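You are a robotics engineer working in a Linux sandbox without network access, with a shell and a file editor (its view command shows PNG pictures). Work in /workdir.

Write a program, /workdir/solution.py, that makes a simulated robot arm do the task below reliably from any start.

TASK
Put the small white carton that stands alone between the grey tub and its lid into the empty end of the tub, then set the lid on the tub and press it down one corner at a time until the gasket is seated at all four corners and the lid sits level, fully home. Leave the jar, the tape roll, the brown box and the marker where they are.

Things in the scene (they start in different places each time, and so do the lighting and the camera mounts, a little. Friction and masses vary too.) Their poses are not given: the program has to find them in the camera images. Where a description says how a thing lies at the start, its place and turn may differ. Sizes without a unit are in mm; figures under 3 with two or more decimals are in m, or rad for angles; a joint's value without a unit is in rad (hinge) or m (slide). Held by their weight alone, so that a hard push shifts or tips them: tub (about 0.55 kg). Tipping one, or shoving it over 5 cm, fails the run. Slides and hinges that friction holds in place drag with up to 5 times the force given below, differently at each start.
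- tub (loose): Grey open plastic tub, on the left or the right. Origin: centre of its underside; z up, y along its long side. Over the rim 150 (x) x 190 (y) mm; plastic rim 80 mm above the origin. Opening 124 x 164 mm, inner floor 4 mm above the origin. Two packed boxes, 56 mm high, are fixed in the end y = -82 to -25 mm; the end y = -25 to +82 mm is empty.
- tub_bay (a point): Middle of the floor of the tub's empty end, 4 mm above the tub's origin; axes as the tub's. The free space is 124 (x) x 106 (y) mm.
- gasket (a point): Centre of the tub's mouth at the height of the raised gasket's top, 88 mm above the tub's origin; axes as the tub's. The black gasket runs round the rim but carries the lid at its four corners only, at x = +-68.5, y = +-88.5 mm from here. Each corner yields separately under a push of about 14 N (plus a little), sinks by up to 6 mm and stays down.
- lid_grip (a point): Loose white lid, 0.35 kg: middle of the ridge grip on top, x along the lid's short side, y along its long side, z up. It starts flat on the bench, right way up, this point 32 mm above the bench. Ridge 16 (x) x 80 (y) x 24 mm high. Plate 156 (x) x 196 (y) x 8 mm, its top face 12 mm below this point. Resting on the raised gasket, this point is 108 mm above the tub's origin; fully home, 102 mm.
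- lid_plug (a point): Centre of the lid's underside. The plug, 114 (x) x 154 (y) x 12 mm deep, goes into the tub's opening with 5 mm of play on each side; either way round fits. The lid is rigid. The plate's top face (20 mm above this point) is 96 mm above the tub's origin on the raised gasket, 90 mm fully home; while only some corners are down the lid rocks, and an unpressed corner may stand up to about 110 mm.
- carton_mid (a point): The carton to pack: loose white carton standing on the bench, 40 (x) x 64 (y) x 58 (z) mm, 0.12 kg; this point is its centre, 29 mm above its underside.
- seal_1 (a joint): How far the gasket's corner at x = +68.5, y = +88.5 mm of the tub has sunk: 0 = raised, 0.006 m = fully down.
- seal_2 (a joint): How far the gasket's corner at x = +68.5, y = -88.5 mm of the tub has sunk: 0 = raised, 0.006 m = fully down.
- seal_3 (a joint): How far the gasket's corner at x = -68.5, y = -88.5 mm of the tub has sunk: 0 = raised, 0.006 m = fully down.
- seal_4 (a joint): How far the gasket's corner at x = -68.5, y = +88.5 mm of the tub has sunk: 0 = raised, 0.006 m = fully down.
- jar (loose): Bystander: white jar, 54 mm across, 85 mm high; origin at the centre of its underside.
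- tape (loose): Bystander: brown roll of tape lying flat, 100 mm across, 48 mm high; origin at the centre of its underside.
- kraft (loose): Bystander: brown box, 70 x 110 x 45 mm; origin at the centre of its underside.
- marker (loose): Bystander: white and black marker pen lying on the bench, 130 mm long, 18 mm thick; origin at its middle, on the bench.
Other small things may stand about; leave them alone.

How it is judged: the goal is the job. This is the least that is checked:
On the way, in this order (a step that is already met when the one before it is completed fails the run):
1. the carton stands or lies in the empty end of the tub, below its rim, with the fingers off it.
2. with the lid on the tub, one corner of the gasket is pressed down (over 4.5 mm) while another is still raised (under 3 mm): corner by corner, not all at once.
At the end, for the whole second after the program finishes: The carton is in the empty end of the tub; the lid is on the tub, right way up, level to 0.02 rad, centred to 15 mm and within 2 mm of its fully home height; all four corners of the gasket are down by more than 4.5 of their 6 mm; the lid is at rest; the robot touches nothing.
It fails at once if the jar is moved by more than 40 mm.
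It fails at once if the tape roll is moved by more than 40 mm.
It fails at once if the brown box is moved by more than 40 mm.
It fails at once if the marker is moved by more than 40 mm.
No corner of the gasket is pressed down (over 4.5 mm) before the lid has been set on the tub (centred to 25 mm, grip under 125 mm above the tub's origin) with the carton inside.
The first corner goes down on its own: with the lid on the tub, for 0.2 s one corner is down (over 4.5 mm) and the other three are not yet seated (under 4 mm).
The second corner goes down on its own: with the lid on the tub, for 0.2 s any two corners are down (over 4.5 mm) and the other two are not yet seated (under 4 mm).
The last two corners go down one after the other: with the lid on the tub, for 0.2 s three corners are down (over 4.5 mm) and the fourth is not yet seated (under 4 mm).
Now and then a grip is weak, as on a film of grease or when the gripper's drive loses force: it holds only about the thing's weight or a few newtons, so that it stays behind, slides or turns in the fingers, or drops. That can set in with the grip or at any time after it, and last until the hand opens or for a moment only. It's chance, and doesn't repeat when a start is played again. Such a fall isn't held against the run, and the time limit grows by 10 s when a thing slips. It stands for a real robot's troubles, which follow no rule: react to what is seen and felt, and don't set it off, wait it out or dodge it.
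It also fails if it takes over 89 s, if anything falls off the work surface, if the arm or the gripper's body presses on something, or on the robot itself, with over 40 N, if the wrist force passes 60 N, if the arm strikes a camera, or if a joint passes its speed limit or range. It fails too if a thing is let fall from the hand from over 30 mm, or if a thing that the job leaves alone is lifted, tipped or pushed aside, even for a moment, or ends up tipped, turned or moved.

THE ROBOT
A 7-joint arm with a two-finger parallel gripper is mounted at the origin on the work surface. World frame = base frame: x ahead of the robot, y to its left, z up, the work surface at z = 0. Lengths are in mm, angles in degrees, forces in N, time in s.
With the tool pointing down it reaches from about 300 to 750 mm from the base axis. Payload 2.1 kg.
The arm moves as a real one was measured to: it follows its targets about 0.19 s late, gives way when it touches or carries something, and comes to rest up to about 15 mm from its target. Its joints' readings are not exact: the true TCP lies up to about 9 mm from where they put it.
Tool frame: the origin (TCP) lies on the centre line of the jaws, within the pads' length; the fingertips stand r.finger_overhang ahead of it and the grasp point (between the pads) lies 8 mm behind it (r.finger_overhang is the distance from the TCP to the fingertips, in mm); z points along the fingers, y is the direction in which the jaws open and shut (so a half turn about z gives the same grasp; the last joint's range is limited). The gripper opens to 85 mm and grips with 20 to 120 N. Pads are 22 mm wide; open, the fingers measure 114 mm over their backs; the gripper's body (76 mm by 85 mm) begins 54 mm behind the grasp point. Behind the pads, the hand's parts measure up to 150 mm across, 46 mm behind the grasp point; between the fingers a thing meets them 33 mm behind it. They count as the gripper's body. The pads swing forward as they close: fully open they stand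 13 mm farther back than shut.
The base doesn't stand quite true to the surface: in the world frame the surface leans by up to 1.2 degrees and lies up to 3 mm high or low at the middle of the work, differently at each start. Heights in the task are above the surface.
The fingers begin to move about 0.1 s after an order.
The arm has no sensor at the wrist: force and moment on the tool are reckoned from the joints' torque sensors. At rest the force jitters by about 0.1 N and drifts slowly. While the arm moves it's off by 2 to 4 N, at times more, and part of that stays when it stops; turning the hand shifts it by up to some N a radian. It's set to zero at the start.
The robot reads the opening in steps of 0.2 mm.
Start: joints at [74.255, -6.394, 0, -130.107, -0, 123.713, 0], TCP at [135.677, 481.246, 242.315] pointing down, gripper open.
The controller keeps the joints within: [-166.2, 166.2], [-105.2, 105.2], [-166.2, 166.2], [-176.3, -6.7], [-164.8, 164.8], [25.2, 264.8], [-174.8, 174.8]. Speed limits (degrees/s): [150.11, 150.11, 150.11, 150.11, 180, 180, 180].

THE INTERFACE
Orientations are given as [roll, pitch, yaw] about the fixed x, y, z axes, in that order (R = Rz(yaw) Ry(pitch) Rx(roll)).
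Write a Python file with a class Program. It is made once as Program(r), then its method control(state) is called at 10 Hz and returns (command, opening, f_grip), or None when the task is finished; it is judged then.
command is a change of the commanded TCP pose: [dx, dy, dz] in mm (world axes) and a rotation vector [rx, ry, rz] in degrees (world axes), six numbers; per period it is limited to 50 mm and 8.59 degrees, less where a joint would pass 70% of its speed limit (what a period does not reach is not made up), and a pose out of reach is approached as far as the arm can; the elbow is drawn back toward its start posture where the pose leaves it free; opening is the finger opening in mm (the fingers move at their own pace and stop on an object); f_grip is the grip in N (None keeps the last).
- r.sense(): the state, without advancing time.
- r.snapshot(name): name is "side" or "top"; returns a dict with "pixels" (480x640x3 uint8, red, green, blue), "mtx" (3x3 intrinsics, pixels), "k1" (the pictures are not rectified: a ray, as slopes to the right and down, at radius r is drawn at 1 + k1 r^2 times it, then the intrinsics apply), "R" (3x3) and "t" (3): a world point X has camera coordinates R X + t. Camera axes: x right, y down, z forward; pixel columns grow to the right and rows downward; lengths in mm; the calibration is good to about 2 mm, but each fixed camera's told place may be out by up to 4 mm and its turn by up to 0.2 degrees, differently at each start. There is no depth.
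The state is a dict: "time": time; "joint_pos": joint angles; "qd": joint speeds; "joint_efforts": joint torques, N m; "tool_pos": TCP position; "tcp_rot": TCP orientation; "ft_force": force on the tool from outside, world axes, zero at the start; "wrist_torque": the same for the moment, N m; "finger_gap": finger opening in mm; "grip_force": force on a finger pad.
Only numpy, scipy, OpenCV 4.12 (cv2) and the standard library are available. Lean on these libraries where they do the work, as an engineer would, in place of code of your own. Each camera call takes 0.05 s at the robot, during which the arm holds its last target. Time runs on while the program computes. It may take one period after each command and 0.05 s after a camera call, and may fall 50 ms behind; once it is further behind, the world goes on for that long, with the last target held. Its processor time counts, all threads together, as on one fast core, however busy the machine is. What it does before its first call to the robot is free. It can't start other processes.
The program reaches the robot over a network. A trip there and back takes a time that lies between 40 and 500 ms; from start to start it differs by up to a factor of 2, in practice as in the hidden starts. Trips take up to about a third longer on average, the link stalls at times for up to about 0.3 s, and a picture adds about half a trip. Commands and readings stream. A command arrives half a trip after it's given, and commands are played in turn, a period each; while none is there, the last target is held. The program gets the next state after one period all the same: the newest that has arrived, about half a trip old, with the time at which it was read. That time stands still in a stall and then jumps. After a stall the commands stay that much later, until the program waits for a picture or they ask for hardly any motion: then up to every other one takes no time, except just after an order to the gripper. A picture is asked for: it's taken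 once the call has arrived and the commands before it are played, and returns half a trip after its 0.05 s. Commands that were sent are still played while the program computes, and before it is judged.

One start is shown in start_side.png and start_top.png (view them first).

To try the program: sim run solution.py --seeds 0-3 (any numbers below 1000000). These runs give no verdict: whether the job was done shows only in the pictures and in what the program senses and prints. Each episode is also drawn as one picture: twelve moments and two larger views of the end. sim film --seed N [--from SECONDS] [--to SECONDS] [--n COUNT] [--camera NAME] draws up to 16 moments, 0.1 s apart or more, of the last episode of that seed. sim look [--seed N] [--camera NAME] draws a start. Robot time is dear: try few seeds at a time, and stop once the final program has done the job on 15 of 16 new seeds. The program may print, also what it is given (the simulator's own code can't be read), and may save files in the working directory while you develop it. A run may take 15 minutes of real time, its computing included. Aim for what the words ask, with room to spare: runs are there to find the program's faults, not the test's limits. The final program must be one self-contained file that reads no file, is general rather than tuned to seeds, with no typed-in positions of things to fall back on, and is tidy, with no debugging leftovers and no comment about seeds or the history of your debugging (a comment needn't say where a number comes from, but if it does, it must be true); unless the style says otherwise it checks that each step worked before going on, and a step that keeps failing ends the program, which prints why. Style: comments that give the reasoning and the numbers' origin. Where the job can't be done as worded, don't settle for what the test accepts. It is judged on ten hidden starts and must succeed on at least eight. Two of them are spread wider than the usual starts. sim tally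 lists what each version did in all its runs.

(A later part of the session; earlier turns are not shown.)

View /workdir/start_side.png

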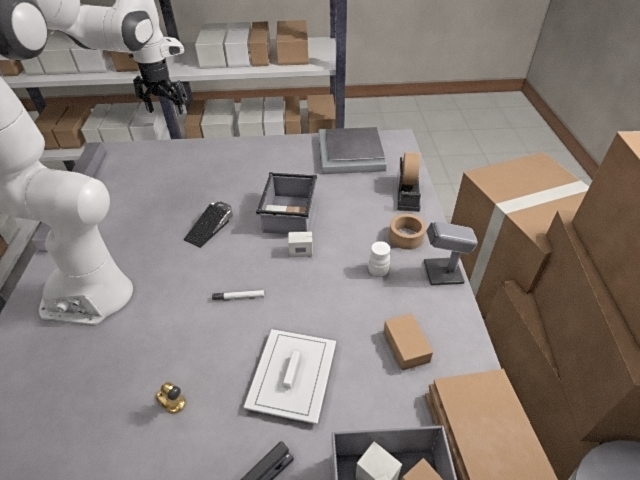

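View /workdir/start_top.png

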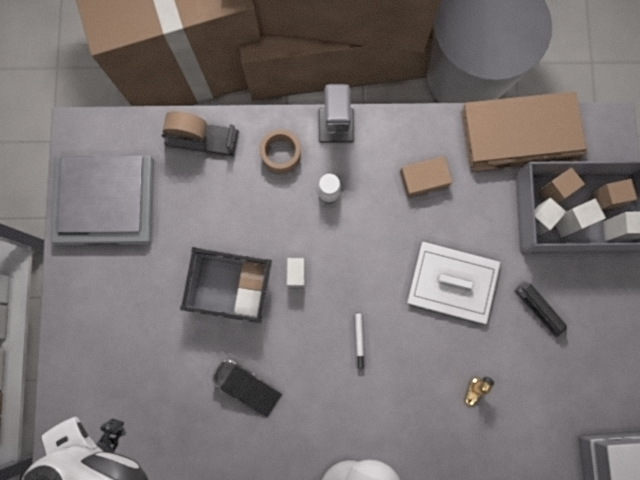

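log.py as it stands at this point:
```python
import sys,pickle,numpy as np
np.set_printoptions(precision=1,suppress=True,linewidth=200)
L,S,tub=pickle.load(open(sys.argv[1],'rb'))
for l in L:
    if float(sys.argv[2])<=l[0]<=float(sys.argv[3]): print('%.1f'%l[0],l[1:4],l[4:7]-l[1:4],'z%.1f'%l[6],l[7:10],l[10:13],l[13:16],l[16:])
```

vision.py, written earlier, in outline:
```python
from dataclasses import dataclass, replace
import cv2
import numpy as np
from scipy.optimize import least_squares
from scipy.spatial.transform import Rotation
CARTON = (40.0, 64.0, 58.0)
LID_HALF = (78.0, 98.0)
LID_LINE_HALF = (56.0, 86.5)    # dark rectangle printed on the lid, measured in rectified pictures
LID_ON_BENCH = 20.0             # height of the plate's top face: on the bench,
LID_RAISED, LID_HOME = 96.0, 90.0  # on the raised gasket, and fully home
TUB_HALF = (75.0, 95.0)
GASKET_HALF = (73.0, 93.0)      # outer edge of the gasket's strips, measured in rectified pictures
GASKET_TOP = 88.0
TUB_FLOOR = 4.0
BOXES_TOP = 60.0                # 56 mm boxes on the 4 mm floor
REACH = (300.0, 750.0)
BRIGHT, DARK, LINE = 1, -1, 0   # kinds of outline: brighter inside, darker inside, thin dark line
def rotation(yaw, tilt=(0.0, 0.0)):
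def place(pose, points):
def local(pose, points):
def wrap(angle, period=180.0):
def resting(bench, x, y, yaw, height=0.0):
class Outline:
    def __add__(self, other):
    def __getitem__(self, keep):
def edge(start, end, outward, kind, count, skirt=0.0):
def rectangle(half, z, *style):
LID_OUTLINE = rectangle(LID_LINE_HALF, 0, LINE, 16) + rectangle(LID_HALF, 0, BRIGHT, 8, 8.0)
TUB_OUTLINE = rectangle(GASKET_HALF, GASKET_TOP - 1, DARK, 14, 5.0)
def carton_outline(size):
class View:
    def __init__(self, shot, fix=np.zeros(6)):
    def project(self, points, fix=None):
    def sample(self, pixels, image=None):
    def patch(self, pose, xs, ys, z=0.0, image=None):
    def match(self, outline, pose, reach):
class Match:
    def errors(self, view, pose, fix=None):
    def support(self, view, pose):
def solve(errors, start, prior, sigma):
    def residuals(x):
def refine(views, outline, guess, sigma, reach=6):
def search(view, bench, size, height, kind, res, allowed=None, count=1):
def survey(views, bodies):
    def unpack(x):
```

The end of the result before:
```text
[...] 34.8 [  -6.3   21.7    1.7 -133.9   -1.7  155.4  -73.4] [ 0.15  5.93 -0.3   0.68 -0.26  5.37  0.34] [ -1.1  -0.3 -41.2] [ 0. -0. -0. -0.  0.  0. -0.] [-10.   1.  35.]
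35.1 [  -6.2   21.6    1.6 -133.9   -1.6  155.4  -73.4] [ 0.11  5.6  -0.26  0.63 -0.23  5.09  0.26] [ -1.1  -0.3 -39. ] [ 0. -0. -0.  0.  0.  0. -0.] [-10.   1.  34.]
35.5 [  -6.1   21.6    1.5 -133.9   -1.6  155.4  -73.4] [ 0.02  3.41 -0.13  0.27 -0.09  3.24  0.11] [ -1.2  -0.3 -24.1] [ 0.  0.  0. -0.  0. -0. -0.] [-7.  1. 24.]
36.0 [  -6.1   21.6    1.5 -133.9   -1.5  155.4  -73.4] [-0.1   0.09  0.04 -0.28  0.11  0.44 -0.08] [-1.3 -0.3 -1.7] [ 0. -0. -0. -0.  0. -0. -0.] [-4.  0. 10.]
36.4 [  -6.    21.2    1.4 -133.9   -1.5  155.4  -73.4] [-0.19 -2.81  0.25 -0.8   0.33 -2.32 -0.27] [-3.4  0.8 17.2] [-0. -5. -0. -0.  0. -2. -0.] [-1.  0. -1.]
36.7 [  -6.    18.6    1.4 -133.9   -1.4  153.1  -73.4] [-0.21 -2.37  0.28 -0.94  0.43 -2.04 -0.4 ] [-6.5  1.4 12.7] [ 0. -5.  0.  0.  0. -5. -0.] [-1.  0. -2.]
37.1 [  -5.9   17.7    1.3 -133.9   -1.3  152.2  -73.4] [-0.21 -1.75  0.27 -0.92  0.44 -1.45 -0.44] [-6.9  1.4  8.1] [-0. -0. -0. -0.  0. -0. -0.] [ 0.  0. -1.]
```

```bash
cd /workdir; python3 log.py data/r_8191545786.pk 26.5 38 | awk 'NR%2==0'; cat > t2.py <<'E'
import sys,pickle
from vision import *
np.set_printoptions(precision=1,suppress=True,linewidth=200)
for f in sys.argv[1:]:
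    L,S,tub=pickle.load(open(f,'rb')); print(f,tub)
    for s in S[2:]:
        v=View(s['shot'],s['fix'])
        if s['name']=='top':
            p,su=refine([v],TUB_OUTLINE,tub,(15,15,.1,.1,.1,4),8); print('%.1f'%s['t'],'tub',p-tub,su)
        elif 28<s['t']<43:
            g=np.r_[s['tip']-(0,0,8.3),tub[3:]]
            if s['gap']>20: g[:3]=place(tub,(0,0,100))
            p,su=refine([v],LID_OUTLINE,g,(15,15,.3,2,2,4),8)
            p2,su=refine([v],LID_OUTLINE,p,(25,25,20,3,3,4),2)
            print('%.1f'%s['t'],s['tip']-tub[:3],p-tub,p2-tub,su)
E
python3 t2.py data/r_8196417563.pk data/r_8188989732.pk data/r_8191545786.pk
```

```text
26.6 [ 589.6 -215.3    9.7] [-5.9  1.7 19.3] z29.0 [ 7.1 -4.7  5.3] [-0. -0. -0.] [-1.2 -2.6  0. ] [50.1  0. ]
26.8 [ 589.6 -215.3    3.7] [-4.2  1.1 19.7] z23.4 [ 9.5 -5.3  5.3] [ 0. -0. -0.] [-1.3 -1.5  1.3] [50.1  0. ]
27.0 [ 589.6 -215.3   18.1] [-1.4  0.3 -4.7] z13.4 [10.2 -5.5  5.3] [ 0.  -0.1 -0. ] [-5.1 -0.6 10.2] [50.1  6.2]
27.2 [ 589.6 -215.3   22.7] [ 1.8 -1.  -9.5] z13.2 [10.2 -5.5  5.3] [0.2 0.1 0. ] [-4.7  0.3 10.5] [50.1  5.9]
27.4 [ 589.6 -215.3   22.7] [ 5.6 -2.3 -7. ] z15.7 [10.2 -5.5  5.3] [0.3 0.5 0. ] [-0.7 -1.6  0.2] [50.1  0. ]
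27.6 [ 589.6 -215.3   22.7] [11.5 -4.2 -2.2] z20.5 [10.2 -5.5  5.3] [0.6 1.1 0. ] [-1.  -1.4 -0.1] [50.1  0. ]
27.8 [ 589.6 -215.3   22.7] [11.9 -4.4 -1.9] z20.8 [10.2 -5.5  5.3] [0.6 1.2 0. ] [-0.6 -0.7 -0.1] [29.2  0. ]
28.0 [ 589.6 -215.3   53.5] [ 12.2  -4.2 -27.6] z25.9 [10.2 -5.5  5.3] [0.6 1.2 0. ] [-0.2 -0.5 -3. ] [14.1 80.7]
28.2 [ 589.6 -215.3  102.6] [ 12.1  -4.1 -76.7] z25.8 [10.2 -5.5  5.3] [0.5 1.2 0. ] [ 0.  -0.4 -2.4] [14.1 80.7]
28.4 [ 589.6 -215.3  129. ] [ 12.1  -4.1 -99.3] z29.6 [10.2 -5.5  5.3] [0.5 1.1 0. ] [-0.3 -1.  -4.4] [14.1 80.7]
28.6 [ 587.9 -186.6  129. ] [ 17.9 -33.5 -51.1] z77.8 [10.2 -5.5  5.3] [0.3 1.  2.7] [-0.5 -0.8 -4.1] [14.1 80.7]
28.8 [ 583.6 -114.9  129. ] [  22.9 -104.6   -6.2] z122.8 [10.2 -5.5  5.3] [0.2 1.4 9.6] [ 0.2 -1.4 -0.7] [14.1 80.7]
29.0 [578.  -21.7 129. ] [  27.7 -179.5    0.4] z129.4 [10.2 -5.5  5.3] [-0.3  1.  16.8] [-0.2 -4.4 -2.3] [14.1 80.7]
29.2 [572.4  71.4 129. ] [  29.4 -207.6   -8.5] z120.5 [10.2 -5.5  5.3] [-0.8 -0.7 19.6] [-1.2 -4.  -3.6] [14.1 80.7]
29.4 [568.2 143.1 129. ] [  30.2 -180.    -8.6] z120.4 [10.2 -5.5  5.3] [-0.9 -1.1 17.7] [ 0.4 -2.1 -3.5] [14.1 80.7]
29.6 [566.4 171.8 129. ] [  21.1 -108.6   -5.1] z123.9 [10.2 -5.5  5.3] [-0.7 -1.1 11.4] [ 0.4 -0.3 -3. ] [14.1 80.7]
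29.8 [566.4 171.8 129. ] [  8.5 -33.9  -3.5] z125.5 [10.2 -5.5  5.3] [-0.4 -1.   4.1] [-0.2  0.8 -2.7] [14.1 80.7]
30.0 [566.4 171.8 129. ] [ 0.4 -0.4 -2.6] z126.4 [10.2 -5.5  5.3] [-0.2 -0.8  0.6] [-1.   0.7 -3. ] [14.1 80.8]
30.2 [566.4 171.8 129. ] [ 1.1 -1.  -2.3] z126.7 [ 9.9 -5.7  5.8] [-0.1 -0.7  0.6] [-0.1  0.4 -3. ] [14.1 80.7]
30.4 [566.4 171.8 129. ] [ 2.7 -6.4 -2.6] z126.4 [ 8.7 -3.1  6.5] [ 0.1 -0.6  1.1] [-0.3  0.2 -2.6] [14.1 80.7]
30.6 [566.4 171.8 129. ] [ 2.7 -6.3 -3. ] z126.0 [ 7.3 -0.1  7.2] [ 0.3 -0.6  1. ] [-0.6 -0.3 -2.8] [14.1 80. ]
30.8 [566.4 171.8 129. ] [ 2.9 -3.5 -3. ] z126.0 [5.9 2.1 7.9] [ 0.4 -0.4  0.6] [ 0.4 -0.6 -3.3] [13.7 83.9]
31.0 [566.4 171.8 129. ] [ 3.1 -0.2 -2.9] z126.1 [4.4 2.5 8.7] [ 0.5 -0.1  0.1] [-0.2 -1.8 -2.8] [13.7 83.9]
31.2 [566.4 171.8 129. ] [ 3.5  1.8 -2.8] z126.1 [2.7 1.8 9.4] [ 0.6  0.1 -0.3] [-0.  -1.4 -3.1] [13.7 83.9]
31.4 [566.4 171.8 129. ] [ 3.9  2.1 -2.9] z126.1 [ 0.8  0.8 10.1] [ 0.7  0.3 -0.6] [ 0.4 -0.5 -3.3] [13.7 83.9]
31.6 [566.4 171.8 129. ] [ 4.   1.6 -2.7] z126.3 [-1.2 -0.1 10.8] [ 0.6  0.2 -0.5] [ 0.4 -0.2 -3.7] [13.7 83.9]
31.8 [566.4 171.8 129. ] [ 3.   0.5 -2. ] z127.0 [-2.9 -0.5 11.3] [ 0.3  0.1 -0.4] [ 0.5  0.3 -3.4] [13.7 83.9]
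32.0 [566.4 171.8 129. ] [ 1.  -0.6 -1. ] z127.9 [-3.4 -0.5 11.5] [ 0.1  0.  -0.2] [-0.4  0.2 -3.8] [13.7 83.9]
32.5 [568.9 188.  129. ] [ -4.5 -17.3   0.3] z129.2 [-3.4 -0.5 11.5] [-0.1 -0.  -0.4] [-0.2 -0.3 -3.6] [13.7 83.9]
32.7 [569.8 193.6 129. ] [ -5.7 -22.1   0.2] z129.2 [-3.4 -0.5 11.5] [-0.1 -0.  -0.7] [-0.1 -0.9 -3.4] [13.7 83.9]
32.9 [569.8 193.6 129. ] [ -7.7 -14.1   0.4] z129.4 [-3.4 -0.5 11.5] [-0.2  0.  -1.1] [ 0.1 -0.9 -2.6] [13.7 83.9]
33.1 [569.8 193.6 129. ] [-9.7 -3.1  1.8] z130.8 [-1.9  0.3 11.3] [-0.3  0.2 -1.3] [ 0.1 -0.3 -2.1] [13.7 83.9]
33.3 [569.8 193.6 129. ] [-9.4 -2.9  2. ] z131.0 [ 1.1  1.5 10.8] [-0.2  0.2 -1.2] [-0.6 -1.5 -2.9] [13.7 83.9]
33.5 [569.8 193.6 129. ] [-8.3 -4.6  2.4] z131.3 [ 4.1  3.7 10.2] [-0.2  0.3 -0.9] [-0.6 -0.6 -3.7] [13.7 83.9]
33.7 [569.8 193.6 129. ] [-6.1 -3.7  4.2] z133.2 [7.1 5.7 9.3] [-0.2  0.6 -0.5] [-0.7 -1.3 -3.1] [13.7 83.9]
33.9 [569.8 193.6 129. ] [-3.1 -1.3  4.7] z133.7 [9.1 6.7 8.1] [-0.2  0.8 -0.2] [-0.8 -1.4 -2.9] [13.7 83.9]
34.1 [569.8 193.6 129. ] [0.5 1.2 3.3] z132.3 [9.3 6.4 7.2] [-0.2  0.9  0.1] [ 0.6 -0.8 -3.1] [13.7 83.9]
34.3 [569.8 193.6 129. ] [4.1 2.9 1.4] z130.4 [7.7 5.2 6.7] [-0.3  0.9  0.3] [ 0.1 -1.3 -3.3] [13.7 83.9]
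34.5 [569.8 193.6 129. ] [ 6.1  3.3 -0.3] z128.7 [4.8 3.5 6.7] [-0.3  0.8  0.4] [ 0.5 -0.8 -3.4] [13.7 83.9]
34.7 [569.8 193.6 129. ] [ 5.6  2.4 -1.2] z127.8 [1.9 2.1 6.9] [-0.2  0.5  0.5] [-0.6 -0.2 -3.2] [13.7 83.9]
34.9 [569.8 193.6 129. ] [ 4.1  1.3 -1.8] z127.2 [-0.3  1.3  7.3] [-0.   0.2  0.5] [-0.2 -0.9 -2.9] [13.7 83.9]
35.1 [569.8 193.6 129. ] [ 2.7  0.5 -2.3] z126.7 [-1.1  1.1  7.6] [ 0.1 -0.1  0.6] [-0.2 -0.9 -3.1] [13.7 83.9]
35.5 [569.8 193.6 124. ] [1.6 0.4 2.3] z126.3 [-1.9  0.9  7.6] [ 0.2 -0.3  0.6] [ 0.6 -0.8 -3.3] [13.7 83.9]
35.7 [569.8 193.6 119. ] [1.6 0.4 7.3] z126.3 [-2.7  0.7  7.6] [ 0.2 -0.3  0.6] [ 0.8 -0.6 -3.3] [13.7 83.9]
35.9 [569.8 193.6 114. ] [ 0.1 -0.  11. ] z125.0 [-3.   0.6  7.6] [ 0.3 -0.5  0.6] [ 1.3 -0.7 -3.1] [13.7 83.9]
36.1 [569.8 193.6 109. ] [-3.7 -1.1 12.3] z121.3 [-1.7  1.1  7.6] [ 0.4 -1.   0.4] [-1.   0.6 -3. ] [13.7 83.9]
36.4 [569.8 193.6 104. ] [-4.7 -1.2 15.4] z119.4 [0.7 1.7 7.6] [ 0.4 -1.1  0. ] [-0.5  0.1  0.2] [13.7 84.2]
36.5 [569.8 193.6 118.6] [-4.5 -0.9  0. ] z118.6 [1.8 2.  7.6] [ 0.4 -0.9 -0. ] [-1.6 -0.6  3.6] [13.7 84.7]
36.7 [569.8 193.6 118.6] [-4.3 -0.8 -0.3] z118.3 [1.8 2.  7.6] [ 0.4 -0.8 -0. ] [-3.7 -1.4  7.6] [13.7 85.2]
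37.0 [569.8 193.6 118.6] [-1.5 -0.5  0.9] z119.5 [1.8 2.  7.6] [ 0.1 -0.3 -0.1] [-0.  -0.7  0.2] [40.8  0. ]
37.1 [569.8 193.6 135.7] [ -0.7  -0.7 -15.7] z120.0 [1.8 2.  7.6] [ 0.  -0.3 -0.1] [-0.1 -0.4  0.1] [44.9  0. ]
37.4 [569.8 193.6 141.7] [ -0.2  -0.4 -21. ] z120.7 [1.8 2.  7.6] [ 0.  -0.2 -0.1] [-0.4 -0.1 -0.2] [44.9  0. ]
37.5 [569.8 193.6 141.7] [  5.1   1.3 -10.4] z131.3 [1.8 2.  7.6] [-0.3  0.8 -0.1] [-0.6 -0.3  0.2] [44.9  0. ]
38.0 [592.9 205.6 137.2] [-16.5 -10.1   6.3] z143.5 [1.8 2.  7.6] [-0.5  1.4 -0. ] [ 0.3 -0.7 -0.3] [44.9  0. ]
data/r_8196417563.pk [477.2 296.1   6.1   0.8   0.1 -16.9]
24.0 tub [ 2.5  1.7  0.   0.  -0.   0.7] [np.float64(1.0)]
34.0 [ -0.3   2.4 123.3] [ -5.7   3.1 115.    0.4   1.6  -1.6] [ -5.7   4.2 114.3   0.5   1.7  -1.6] [np.float64(0.8375)]
37.1 [  9.4   5.8 127. ] [  2.2   6.3 118.7   0.1   1.3   1.3] [  2.1   8.6 117.1   0.2   1.5   1.3] [np.float64(0.8375)]
38.9 [  6.9   5.4 125. ] [ -0.9   4.8 116.7  -0.4   1.4   0. ] [ -0.9   4.5 116.8  -0.4   1.5   0.1] [np.float64(0.8125)]
42.0 [ 18.3  11.6 139.7] [ -0.5  -1.  100.   -0.5  -0.2  -0.2] [-0.7  2.7 97.4 -0.3 -0.  -0.2] [np.float64(0.9125)]
79.4 tub [19.6 18.6  0.  -0.   0.   0.2] [np.float64(0.44642857142857145)]
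data/r_8188989732.pk [ 466.1 -287.6    0.6   -0.     0.9   15.3]
22.5 tub [ 4.8 -3.1 -0.   0.   0.   0.9] [np.float64(0.9821428571428571)]
30.7 [  1.2   0.2 126. ] [  5.   -1.3 117.6  -0.9   0.2  -0.1] [  4.7   0.8 114.   -0.4  -0.3  -0.2] [np.float64(0.7386363636363636)]
32.6 [ -2.8   3.  124.4] [  0.1   3.1 116.1  -0.9   1.1   0.1] [ -0.1   4.5 113.7  -0.6   1.    0.1] [np.float64(0.8181818181818182)]
35.2 [  8.9  -4.  143.4] [ -2.7   3.7 100.   -1.    2.2  -0.3] [-2.9  4.9 97.8 -0.9  2.4 -0.3] [np.float64(0.7875)]
42.6 [ 48.2  80.3 100.5] [61.2 69.7 92.2 -0.4  0.2 -3.7] [60.6 73.5 90.4 -2.1  2.2 -4.2] [np.float64(0.1875)]
72.3 tub [ 13.6 -18.9  -0.   -0.   -0.   -0.3] [np.float64(0.48214285714285715)]
data/r_8191545786.pk [566.4 171.8   1.7   0.8  -0.4 -13.8]
23.0 tub [2.8 0.8 0.  0.  0.  0.7] [np.float64(1.0)]
32.0 [  1.   -0.6 126.3] [ -5.6 -18.7 117.9  -0.1  -0.5   0.8] [ -5.3  -8.8 109.4   0.6   0.7   0.8] [np.float64(0.7625)]
35.1 [  6.1  22.4 125. ] [ -0.7   3.8 116.6  -0.1  -0.2  -0.5] [ -0.2  15.8 106.5   0.7   1.1  -0.4] [np.float64(0.8)]
37.6 [  9.8  23.6 136.6] [ -4.8  19.8 100.    3.5   0.6  -1.1] [ -4.9  18.2 101.4   3.5   0.6  -1.1] [np.float64(0.9375)]
73.0 tub [ 5.9  3.9 -0.   0.   0.  -1. ] [np.float64(0.7321428571428571)]
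```

```bash
cd /workdir; python3 log.py data/r_8188989732.pk 32.8 35.2; python3 log.py data/r_8188989732.pk 25.6 27.3; python3 log.py data/r_8188989732.pk 14.5 16.5;  python3 log.py data/r_8196417563.pk 28 29.8; mkdir -p looks; time (for i in $(seq 100 147); do echo $i; done | xargs -P 3 -I{} sim look --seed {} --camera top >/dev/null); ls pics | head -5
```

```text
32.9 [ 463.  -284.8  125.4] [-1.7  1.3  1.4] z126.9 [-4.9  0.1 13.9] [-0.2 -0.3  0.1] [ 1.4  1.5 -4.1] [14.1 81.1]
33.0 [ 463.  -284.8  122.9] [-2.   1.4  4.3] z127.2 [-4.4 -0.3 13.9] [-0.2 -0.3  0.1] [ 1.1  1.2 -3.9] [14.1 81.1]
33.1 [ 463.  -284.8  120.4] [-2.1  1.5  6.8] z127.2 [-3.9 -0.7 13.9] [-0.2 -0.3  0.1] [ 0.9  1.2 -4. ] [14.1 81.1]
33.2 [ 463.  -284.8  117.9] [-2.5  1.9  8.9] z126.8 [-3.2 -1.1 13.9] [-0.2 -0.3  0.1] [ 1.   1.4 -3.5] [14.1 81.1]
33.3 [ 463.  -284.8  115.4] [-3.4  2.4 10.6] z126.0 [-2.4 -1.7 13.9] [-0.3 -0.4  0.1] [ 1.2  1.2 -3.2] [14.1 81.1]
33.4 [ 463.  -284.8  112.9] [-4.5  3.  12. ] z125.0 [-1.3 -2.5 13.9] [-0.4 -0.5  0.1] [ 1.4  1.2 -4.1] [14.1 81.1]
33.5 [ 463.  -284.8  110.4] [-5.6  3.7 13.5] z123.9 [ 0.1 -3.4 13.9] [-0.5 -0.7  0.1] [ 0.5  1.8 -3.7] [14.1 81.1]
33.6 [ 463.  -284.8  107.9] [-6.3  4.  15.1] z123.0 [ 1.6 -4.4 13.9] [-0.5 -0.7  0.1] [ 0.6  1.5 -3.7] [14.1 81.1]
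33.7 [ 463.  -284.8  105.4] [-6.2  3.9 16.5] z121.9 [ 3.1 -5.4 13.9] [-0.5 -0.6  0.1] [ 1.   1.5 -3.8] [14.1 81.1]
33.8 [ 463.  -284.8  102.9] [-5.5  3.4 17.2] z120.1 [ 4.5 -6.2 13.9] [-0.4 -0.5  0.1] [ 1.   2.2 -3.6] [14.1 81.1]
33.9 [ 463.  -284.8  100.4] [-4.5  2.6 17.3] z117.7 [ 5.6 -6.9 13.9] [-0.3 -0.3  0.1] [ 0.5  2.  -3.1] [14.1 81.2]
34.0 [ 463.  -284.8   97.9] [-4.2  2.4 18.2] z116.1 [ 6.6 -7.5 13.9] [-0.2 -0.3  0.1] [1.2 1.4 1.8] [14.1 81.9]
34.1 [ 463.  -284.8   95.4] [-4.1  2.3 20.7] z116.1 [ 7.7 -8.1 13.9] [-0.2 -0.3  0. ] [0.6 1.9 1.8] [14.1 81.9]
34.2 [ 463.  -284.8  115.9] [-3.9  2.3  0. ] z115.9 [ 7.7 -8.1 13.9] [-0.2 -0.3  0. ] [0.3 2.3 3. ] [14.1 82. ]
34.3 [ 463.  -284.8  115.9] [-3.8  2.2 -0.6] z115.3 [ 7.7 -8.1 13.9] [-0.2 -0.2  0. ] [-0.4  1.9  4.9] [14.1 82.3]
34.4 [ 463.  -284.8  115.9] [-3.6  2.1 -0.9] z114.9 [ 7.7 -8.1 13.9] [-0.2 -0.2 -0. ] [-1.4  2.9  4.8] [14.7 58.2]
34.5 [ 463.  -284.8  115.9] [-0.9  0.4  1.1] z117.0 [ 7.7 -8.1 13.9] [ 0.1  0.1 -0.1] [0.5 1.9 0.1] [28.8  0. ]
34.6 [ 463.  -284.8  122.3] [ 3.6 -2.1 -1.3] z121.0 [ 7.7 -8.1 13.9] [ 0.4  0.6 -0.1] [1.6 2.1 0.8] [43.5  0. ]
34.7 [ 463.  -284.8  134.2] [  6.1  -3.6 -10.8] z123.3 [ 7.7 -8.1 13.9] [ 0.5  0.9 -0.1] [ 0.8  1.7 -0.8] [44.9  0. ]
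34.8 [ 463.  -284.8  140.6] [  6.7  -4.  -16.7] z123.9 [ 7.7 -8.1 13.9] [ 0.6  1.  -0.1] [ 1.2  1.6 -1.2] [44.9  0. ]
34.9 [ 463.  -284.8  140.6] [  7.4  -4.5 -15.6] z124.9 [ 7.7 -8.1 13.9] [ 0.7  1.1 -0.1] [ 1.1  1.6 -1.6] [44.9  0. ]
35.0 [ 463.  -284.8  140.6] [  9.6  -5.7 -11.2] z129.4 [ 7.7 -8.1 13.9] [ 0.9  1.4 -0.2] [ 0.4  1.9 -0.9] [44.9  0. ]
35.1 [ 463.  -284.8  140.6] [11.3 -6.5 -3.6] z136.9 [ 7.7 -8.1 13.9] [ 1.   1.7 -0.2] [ 1.4  3.3 -0.1] [44.9  0. ]
25.7 [526.3 334.3  -2.6] [ 0.  -0.  22.5] z19.9 [6.  5.7 4.8] [-0.1  0.1 -0.1] [-1.5 -0.4  5.5] [50.1  2.7]
25.8 [526.3 334.3  20.8] [ 0.3  0.1 -4.6] z16.1 [6.  5.7 4.8] [-0.1  0.2 -0.1] [-1.4 -0.7  7.5] [50.1  3.8]
25.9 [526.3 334.3  25.4] [ 0.7  0.4 -9.4] z16.0 [6.  5.7 4.8] [-0.1  0.3 -0.1] [-1.7 -0.5  8.2] [50.1  4.1]
26.0 [526.3 334.3  25.4] [ 1.3  0.7 -9.3] z16.1 [6.  5.7 4.8] [-0.1  0.3 -0.1] [-0.8 -0.4  4.6] [50.1  2.2]
26.1 [526.3 334.3  25.4] [ 2.2  1.6 -8.4] z17.0 [6.  5.7 4.8] [-0.3  0.4 -0.1] [ 0.4 -0.7 -0.8] [50.1  0. ]
26.2 [526.3 334.3  25.4] [ 4.9  3.6 -5.9] z19.6 [6.  5.7 4.8] [-0.5  0.7 -0.1] [-1.7  0.7 -0.4] [50.1  0. ]
26.3 [526.3 334.3  25.4] [ 7.1  5.  -3.6] z21.8 [6.  5.7 4.8] [-0.7  0.9 -0.1] [ 0.1  0.6 -0.5] [50.1  0. ]
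26.4 [526.3 334.3  25.4] [ 7.9  5.5 -2.6] z22.8 [6.  5.7 4.8] [-0.8  1.  -0.1] [ 0.5  0.3 -0.8] [49.5  0. ]
26.5 [526.3 334.3  25.4] [ 7.9  5.6 -2.5] z22.9 [6.  5.7 4.8] [-0.8  1.  -0.1] [ 0.2 -0.1 -1. ] [35.4  0. ]
26.6 [526.3 334.3  25.4] [ 8.2  5.5 -2.4] z23.0 [6.  5.7 4.8] [-0.8  1.  -0.1] [ 0.7  0.3 -0.3] [20.5  0. ]
26.7 [526.3 334.3  36.5] [ 8.8  5.6 -8.9] z27.5 [6.  5.7 4.8] [-0.8  1.1 -0.1] [ 0.8 -0.  -3.8] [14.1 81.2]
26.8 [526.3 334.3  54.8] [  8.6   5.5 -27.5] z27.3 [6.  5.7 4.8] [-0.8  1.1 -0.2] [-0.1 -0.6 -0.6] [14.1 81.6]
26.9 [526.3 334.3  78.5] [  8.6   5.5 -51.2] z27.3 [6.  5.7 4.8] [-0.8  1.1 -0.2] [-0.  -0.7 -0.4] [14.1 81.6]
27.0 [526.3 334.3 102.3] [  8.6   5.5 -74.8] z27.5 [6.  5.7 4.8] [-0.8  1.1 -0.2] [ 0.2  0.  -4.6] [14.1 81.2]
27.1 [526.3 334.3 120.6] [  7.9   5.2 -90. ] z30.6 [6.  5.7 4.8] [-0.7  0.9 -0.2] [ 0.3 -0.  -6. ] [14.1 81. ]
27.2 [526.3 334.3 127.9] [  8.2   5.4 -85.4] z42.5 [6.  5.7 4.8] [-0.6  0.7 -0.1] [-0.2 -0.4 -6.4] [14.1 81. ]
27.3 [525.8 329.3 127.9] [ 10.4  11.3 -64. ] z63.9 [6.  5.7 4.8] [-0.5  0.7  0.2] [ 0.2  0.1 -5.4] [14.1 81.1]
14.6 [ 458.7 -260.1   60.8] [-0.  -1.1 31.7] z92.6 [ 3.8 -5.   7.8] [ 0.1 -0.1 -0.4] [ 1.8  2.2 -0.9] [38.7 61.7]
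14.7 [ 458.7 -260.1   53.8] [ 0.1 -1.2 32. ] z85.8 [ 3.8 -4.7  7.8] [ 0.1 -0.1 -0.4] [ 1.6  2.2 -0.7] [38.7 61.7]
14.8 [ 458.7 -260.1   46.8] [ 0.1 -1.2 32.4] z79.2 [ 3.7 -4.4  7.8] [ 0.1 -0.2 -0.4] [ 1.2  1.8 -1.1] [38.7 61.7]
14.9 [ 458.7 -260.1   39.8] [ 0.1 -1.2 32.8] z72.6 [ 3.7 -4.1  7.8] [ 0.2 -0.2 -0.3] [ 1.2  2.6 -0.9] [38.7 61.7]
15.0 [ 458.7 -260.1   36.8] [ 0.1 -1.  29. ] z65.8 [ 3.7 -3.9  7.8] [ 0.2 -0.2 -0.3] [ 1.8  1.4 -0.8] [38.7 61.7]
15.1 [ 458.7 -260.1   33.8] [-0.  -0.9 25.1] z58.9 [ 3.7 -3.6  7.8] [ 0.2 -0.2 -0.2] [ 2.   1.2 -0.7] [38.7 61.7]
15.2 [ 458.7 -260.1   30.8] [-0.2 -0.7 21.1] z51.9 [ 3.7 -3.5  7.8] [ 0.2 -0.2 -0.2] [ 1.8  1.6 -1.1] [38.7 61.7]
15.3 [ 458.7 -260.1   27.8] [-0.4 -0.5 18. ] z45.8 [ 3.8 -3.3  7.8] [ 0.2 -0.2 -0.1] [ 1.   2.3 -2.2] [38.7 61.7]
15.4 [ 458.7 -260.1   24.8] [-0.6 -0.4 16.6] z41.4 [ 4.  -3.2  7.8] [ 0.2 -0.2 -0.1] [ 1.8  1.4 -0.7] [38.7 61.7]
15.5 [ 458.7 -260.1   38.6] [-0.5 -0.3  0. ] z38.6 [ 4.  -3.2  7.8] [ 0.2 -0.2 -0.1] [-0.8  3.1  8.6] [38.7 63. ]
15.6 [ 458.7 -260.1   38.6] [ 0.2 -0.6  0.2] z38.8 [ 4.  -3.2  7.8] [ 0.3 -0.1 -0. ] [0.5 1.7 1.6] [38.7 62.2]
15.7 [ 458.7 -260.1   38.6] [ 0.5 -0.7  0.1] z38.7 [ 4.  -3.2  7.8] [ 0.3  0.  -0. ] [ 1.   1.2 -0.3] [39.3 31.1]
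15.8 [ 458.7 -260.1   46. ] [ 0.6 -0.8 -7.1] z38.9 [ 4.  -3.2  7.8] [ 0.3  0.  -0. ] [ 0.6  1.6 -0.4] [51.5  0. ]
15.9 [ 458.7 -260.1   62.1] [  0.8  -0.9 -23. ] z39.1 [ 4.  -3.2  7.8] [0.3 0.1 0. ] [ 0.2  1.5 -0.5] [52.  0.]
16.0 [ 458.7 -260.1   78.2] [  0.9  -0.9 -38.8] z39.4 [ 4.  -3.2  7.8] [0.3 0.1 0. ] [-0.1  1.6 -0.8] [52.  0.]
16.1 [ 458.7 -260.1   85.6] [  1.8  -1.3 -44.4] z41.1 [ 4.  -3.2  7.8] [0.4 0.3 0. ] [ 0.3  1.1 -0.9] [52.  0.]
16.2 [ 458.7 -260.1   85.6] [  4.4  -2.5 -38.1] z47.5 [ 4.  -3.2  7.8] [0.6 0.8 0. ] [ 0.5  2.2 -1.3] [52.  0.]
16.3 [ 458.7 -260.1   85.6] [  6.5  -3.3 -26. ] z59.5 [ 4.  -3.2  7.8] [0.7 1.  0. ] [ 1.7  3.1 -1.5] [52.  0.]
16.4 [ 460.8 -267.5   85. ] [  5.8   3.6 -10.9] z74.1 [ 4.  -3.2  7.8] [0.8 1.3 0. ] [ 1.3  0.4 -0.1] [52.  0.]
16.5 [ 465.8 -285.    83.7] [ 1.5 21.   1.6] z85.3 [ 4.  -3.2  7.8] [0.9 1.6 0. ] [ 0.6  1.9 -0.4] [52.  0.]
28.0 [ 509.7 -282.3   -4. ] [-0.7 -0.  25.1] z21.1 [10.4 -7.9  5.5] [ 0.1  0.1 -0.1] [-0.5  0.4  1.3] [50.1  0. ]
28.1 [ 509.7 -282.3   -7. ] [ 0.9 -0.9 27.7] z20.7 [10.2 -7.7  5.5] [ 0.2  0.1 -0.1] [-0.8  1.2  1.1] [50.1  0.1]
28.2 [ 509.7 -282.3   19.4] [ 2.1 -1.5 -4.7] z14.7 [10.2 -7.7  5.5] [ 0.2  0.2 -0.1] [-4.1  2.3  9.4] [50.1  5.4]
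28.3 [ 509.7 -282.3   24. ] [ 3.2 -2.1 -9.3] z14.7 [10.2 -7.7  5.5] [ 0.2  0.2 -0. ] [-3.2  2.  10.1] [50.1  5.1]
28.4 [ 509.7 -282.3   24. ] [ 4.  -2.5 -9.4] z14.6 [10.2 -7.7  5.5] [ 0.2  0.3 -0. ] [-3.2  2.2 11.1] [50.1  5.7]
28.5 [ 509.7 -282.3   24. ] [ 4.5 -2.7 -9.4] z14.6 [10.2 -7.7  5.5] [0.2 0.3 0. ] [-3.2  2.  12.8] [50.1  6.4]
28.6 [ 509.7 -282.3   24. ] [ 5.1 -3.1 -9. ] z15.1 [10.2 -7.7  5.5] [0.3 0.4 0. ] [-0.1  1.1 -0.2] [50.1  0.2]
28.7 [ 509.7 -282.3   24. ] [ 7.5 -4.3 -7.2] z16.8 [10.2 -7.7  5.5] [ 0.5  0.6 -0. ] [-0.6  1.7 -0.5] [50.1  0. ]
28.8 [ 509.7 -282.3   24. ] [10.3 -5.7 -4.8] z19.2 [10.2 -7.7  5.5] [ 0.7  0.9 -0. ] [-1.2  1.2 -1.2] [50.1  0. ]
28.9 [ 509.7 -282.3   24. ] [12.1 -6.4 -2.9] z21.1 [10.2 -7.7  5.5] [ 0.8  1.1 -0. ] [-0.5 -0.   0. ] [50.1  0. ]
29.0 [ 509.7 -282.3   24. ] [12.4 -6.6 -2.3] z21.8 [10.2 -7.7  5.5] [ 0.8  1.1 -0. ] [-0.8  0.1 -0.3] [44.1  0. ]
29.1 [ 509.7 -282.3   24. ] [12.4 -6.7 -2.3] z21.8 [10.2 -7.7  5.5] [ 0.8  1.1 -0. ] [-1.4  0.1  1.1] [27.9  0.8]
29.2 [ 509.7 -282.3   37.4] [11.9 -6.7 -9.7] z27.7 [10.2 -7.7  5.5] [ 0.8  1.  -0. ] [-2.3  0.4  8.3] [14.7 55.4]
29.3 [ 509.7 -282.3   56.6] [ 11.8  -6.5 -28.3] z28.3 [10.2 -7.7  5.5] [ 0.7  1.  -0. ] [-0. -0. -3.] [14.3 80.7]
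29.4 [ 509.7 -282.3   81.4] [ 11.8  -6.4 -53.2] z28.2 [10.2 -7.7  5.5] [ 0.7  1.  -0. ] [ 0.1 -0.1 -0.1] [14.3 80.8]
29.5 [ 509.7 -282.3  106.2] [ 11.8  -6.4 -78. ] z28.2 [10.2 -7.7  5.5] [ 0.7  1.  -0. ] [ 0.1 -0.  -0.1] [14.3 80.9]
29.6 [ 509.7 -282.3  125.4] [ 11.8  -6.4 -97. ] z28.4 [10.2 -7.7  5.5] [ 0.7  1.  -0. ] [ 0.3 -0.1 -3.1] [14.3 80.5]
29.7 [ 509.7 -282.3  133. ] [  11.3   -6.  -103.1] z29.9 [10.2 -7.7  5.5] [ 0.6  0.8 -0. ] [ 0.6  0.8 -5.7] [14.3 80.1]
film_21_0.png
film_24_0.png
film_24_1.png
film_24_2.png
film_25_0.png

real	1m8.456s
user	0m2.364s
sys	0m0.524s
```

```bash
cd /workdir; ls pics | grep look | head -3; python3 - <<'E'
import cv2,numpy as np,glob
fs=[f for f in sorted(glob.glob('pics/look_1??*'))]
ims=[cv2.imread(f)[130:400,130:570] for f in fs]
ims=[cv2.resize(i,None,fx=.73,fy=.73,interpolation=cv2.INTER_AREA) for i in ims]
cv2.imwrite('pics/z.png',np.vstack([np.hstack(ims[i:i+6]) for i in range(0,48,6)]))
E
```

View /workdir/pics/z.png

```text
look_1.png
look_10.png
look_11.png
Traceback (most recent call last):
  File "<stdin>", line 5, in <module>
ValueError: need at least one array to concatenate
```

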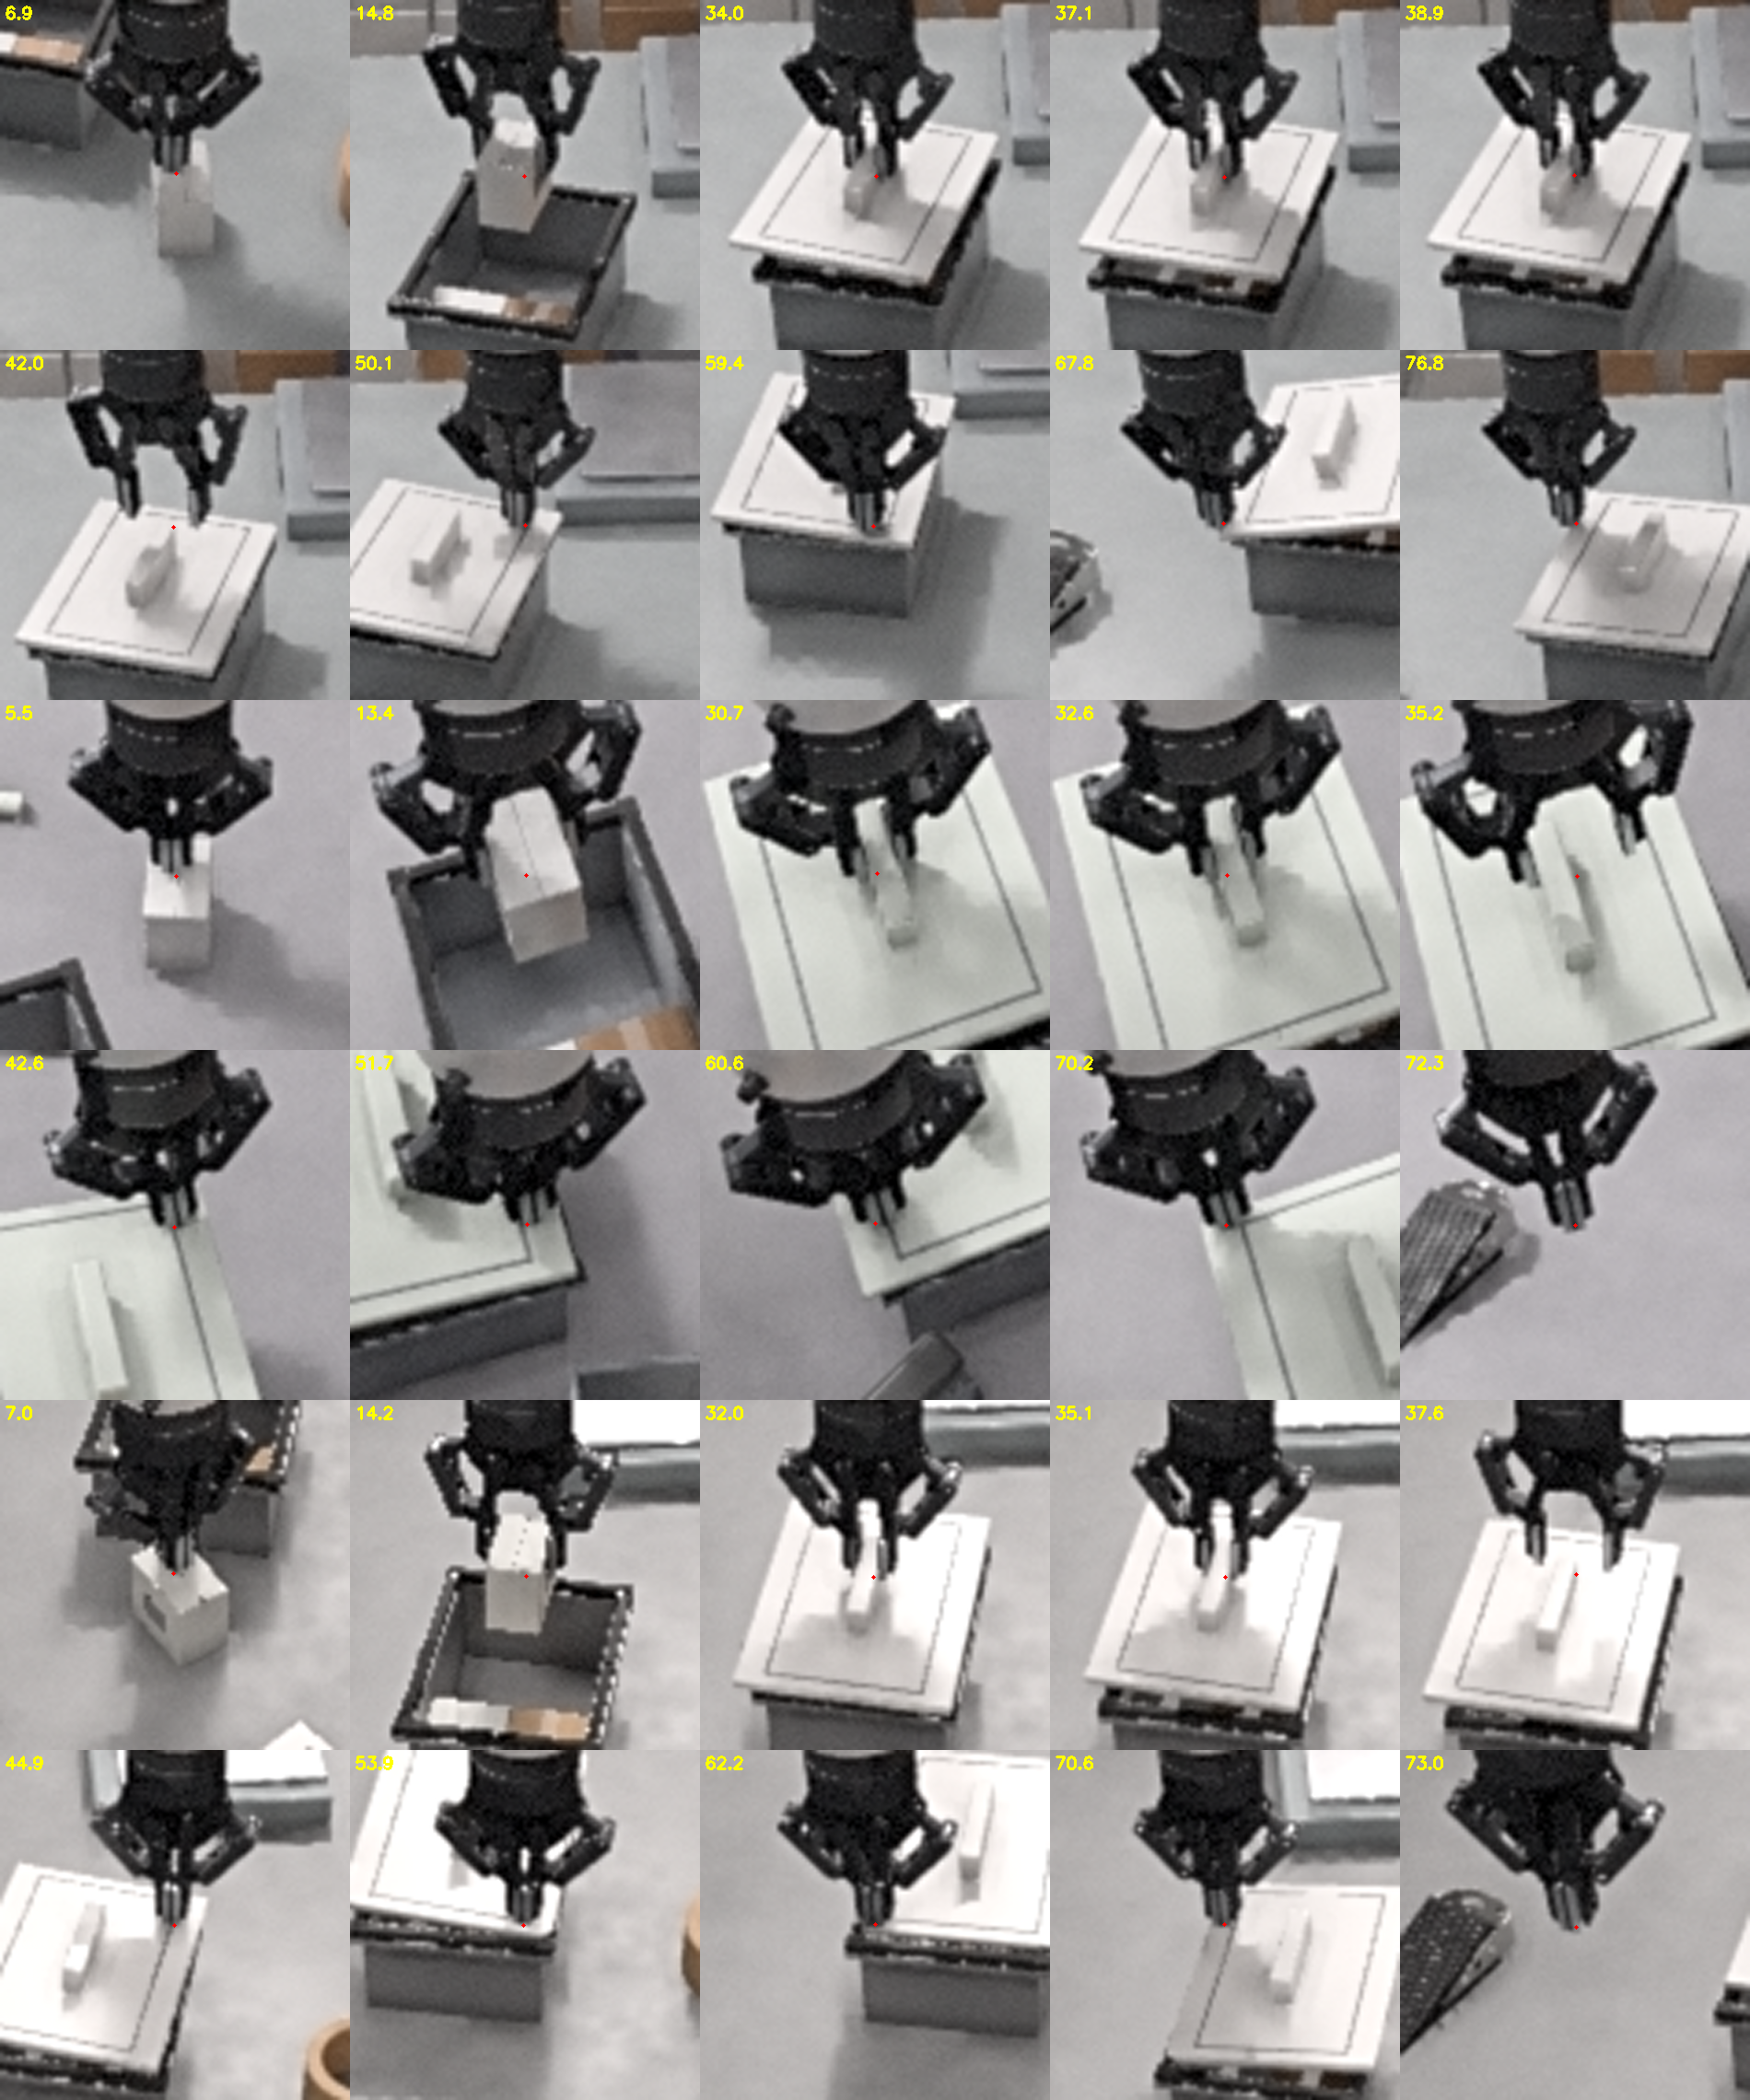

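```bash
cd /workdir; ls pics | grep look | wc -l; python3 - <<'E'
import cv2,numpy as np,glob,os
fs=sorted(glob.glob('pics/look_*'),key=os.path.getmtime)[-48:]
ims=[cv2.imread(f)[130:400,130:570] for f in fs]
ims=[cv2.resize(i,None,fx=.73,fy=.73,interpolation=cv2.INTER_AREA) for i in ims]
cv2.imwrite('pics/z.png',np.vstack([np.hstack(ims[i:i+6]) for i in range(0,len(ims)-5,6)]))
E
```

View /workdir/pics/z.png

```text
49
```

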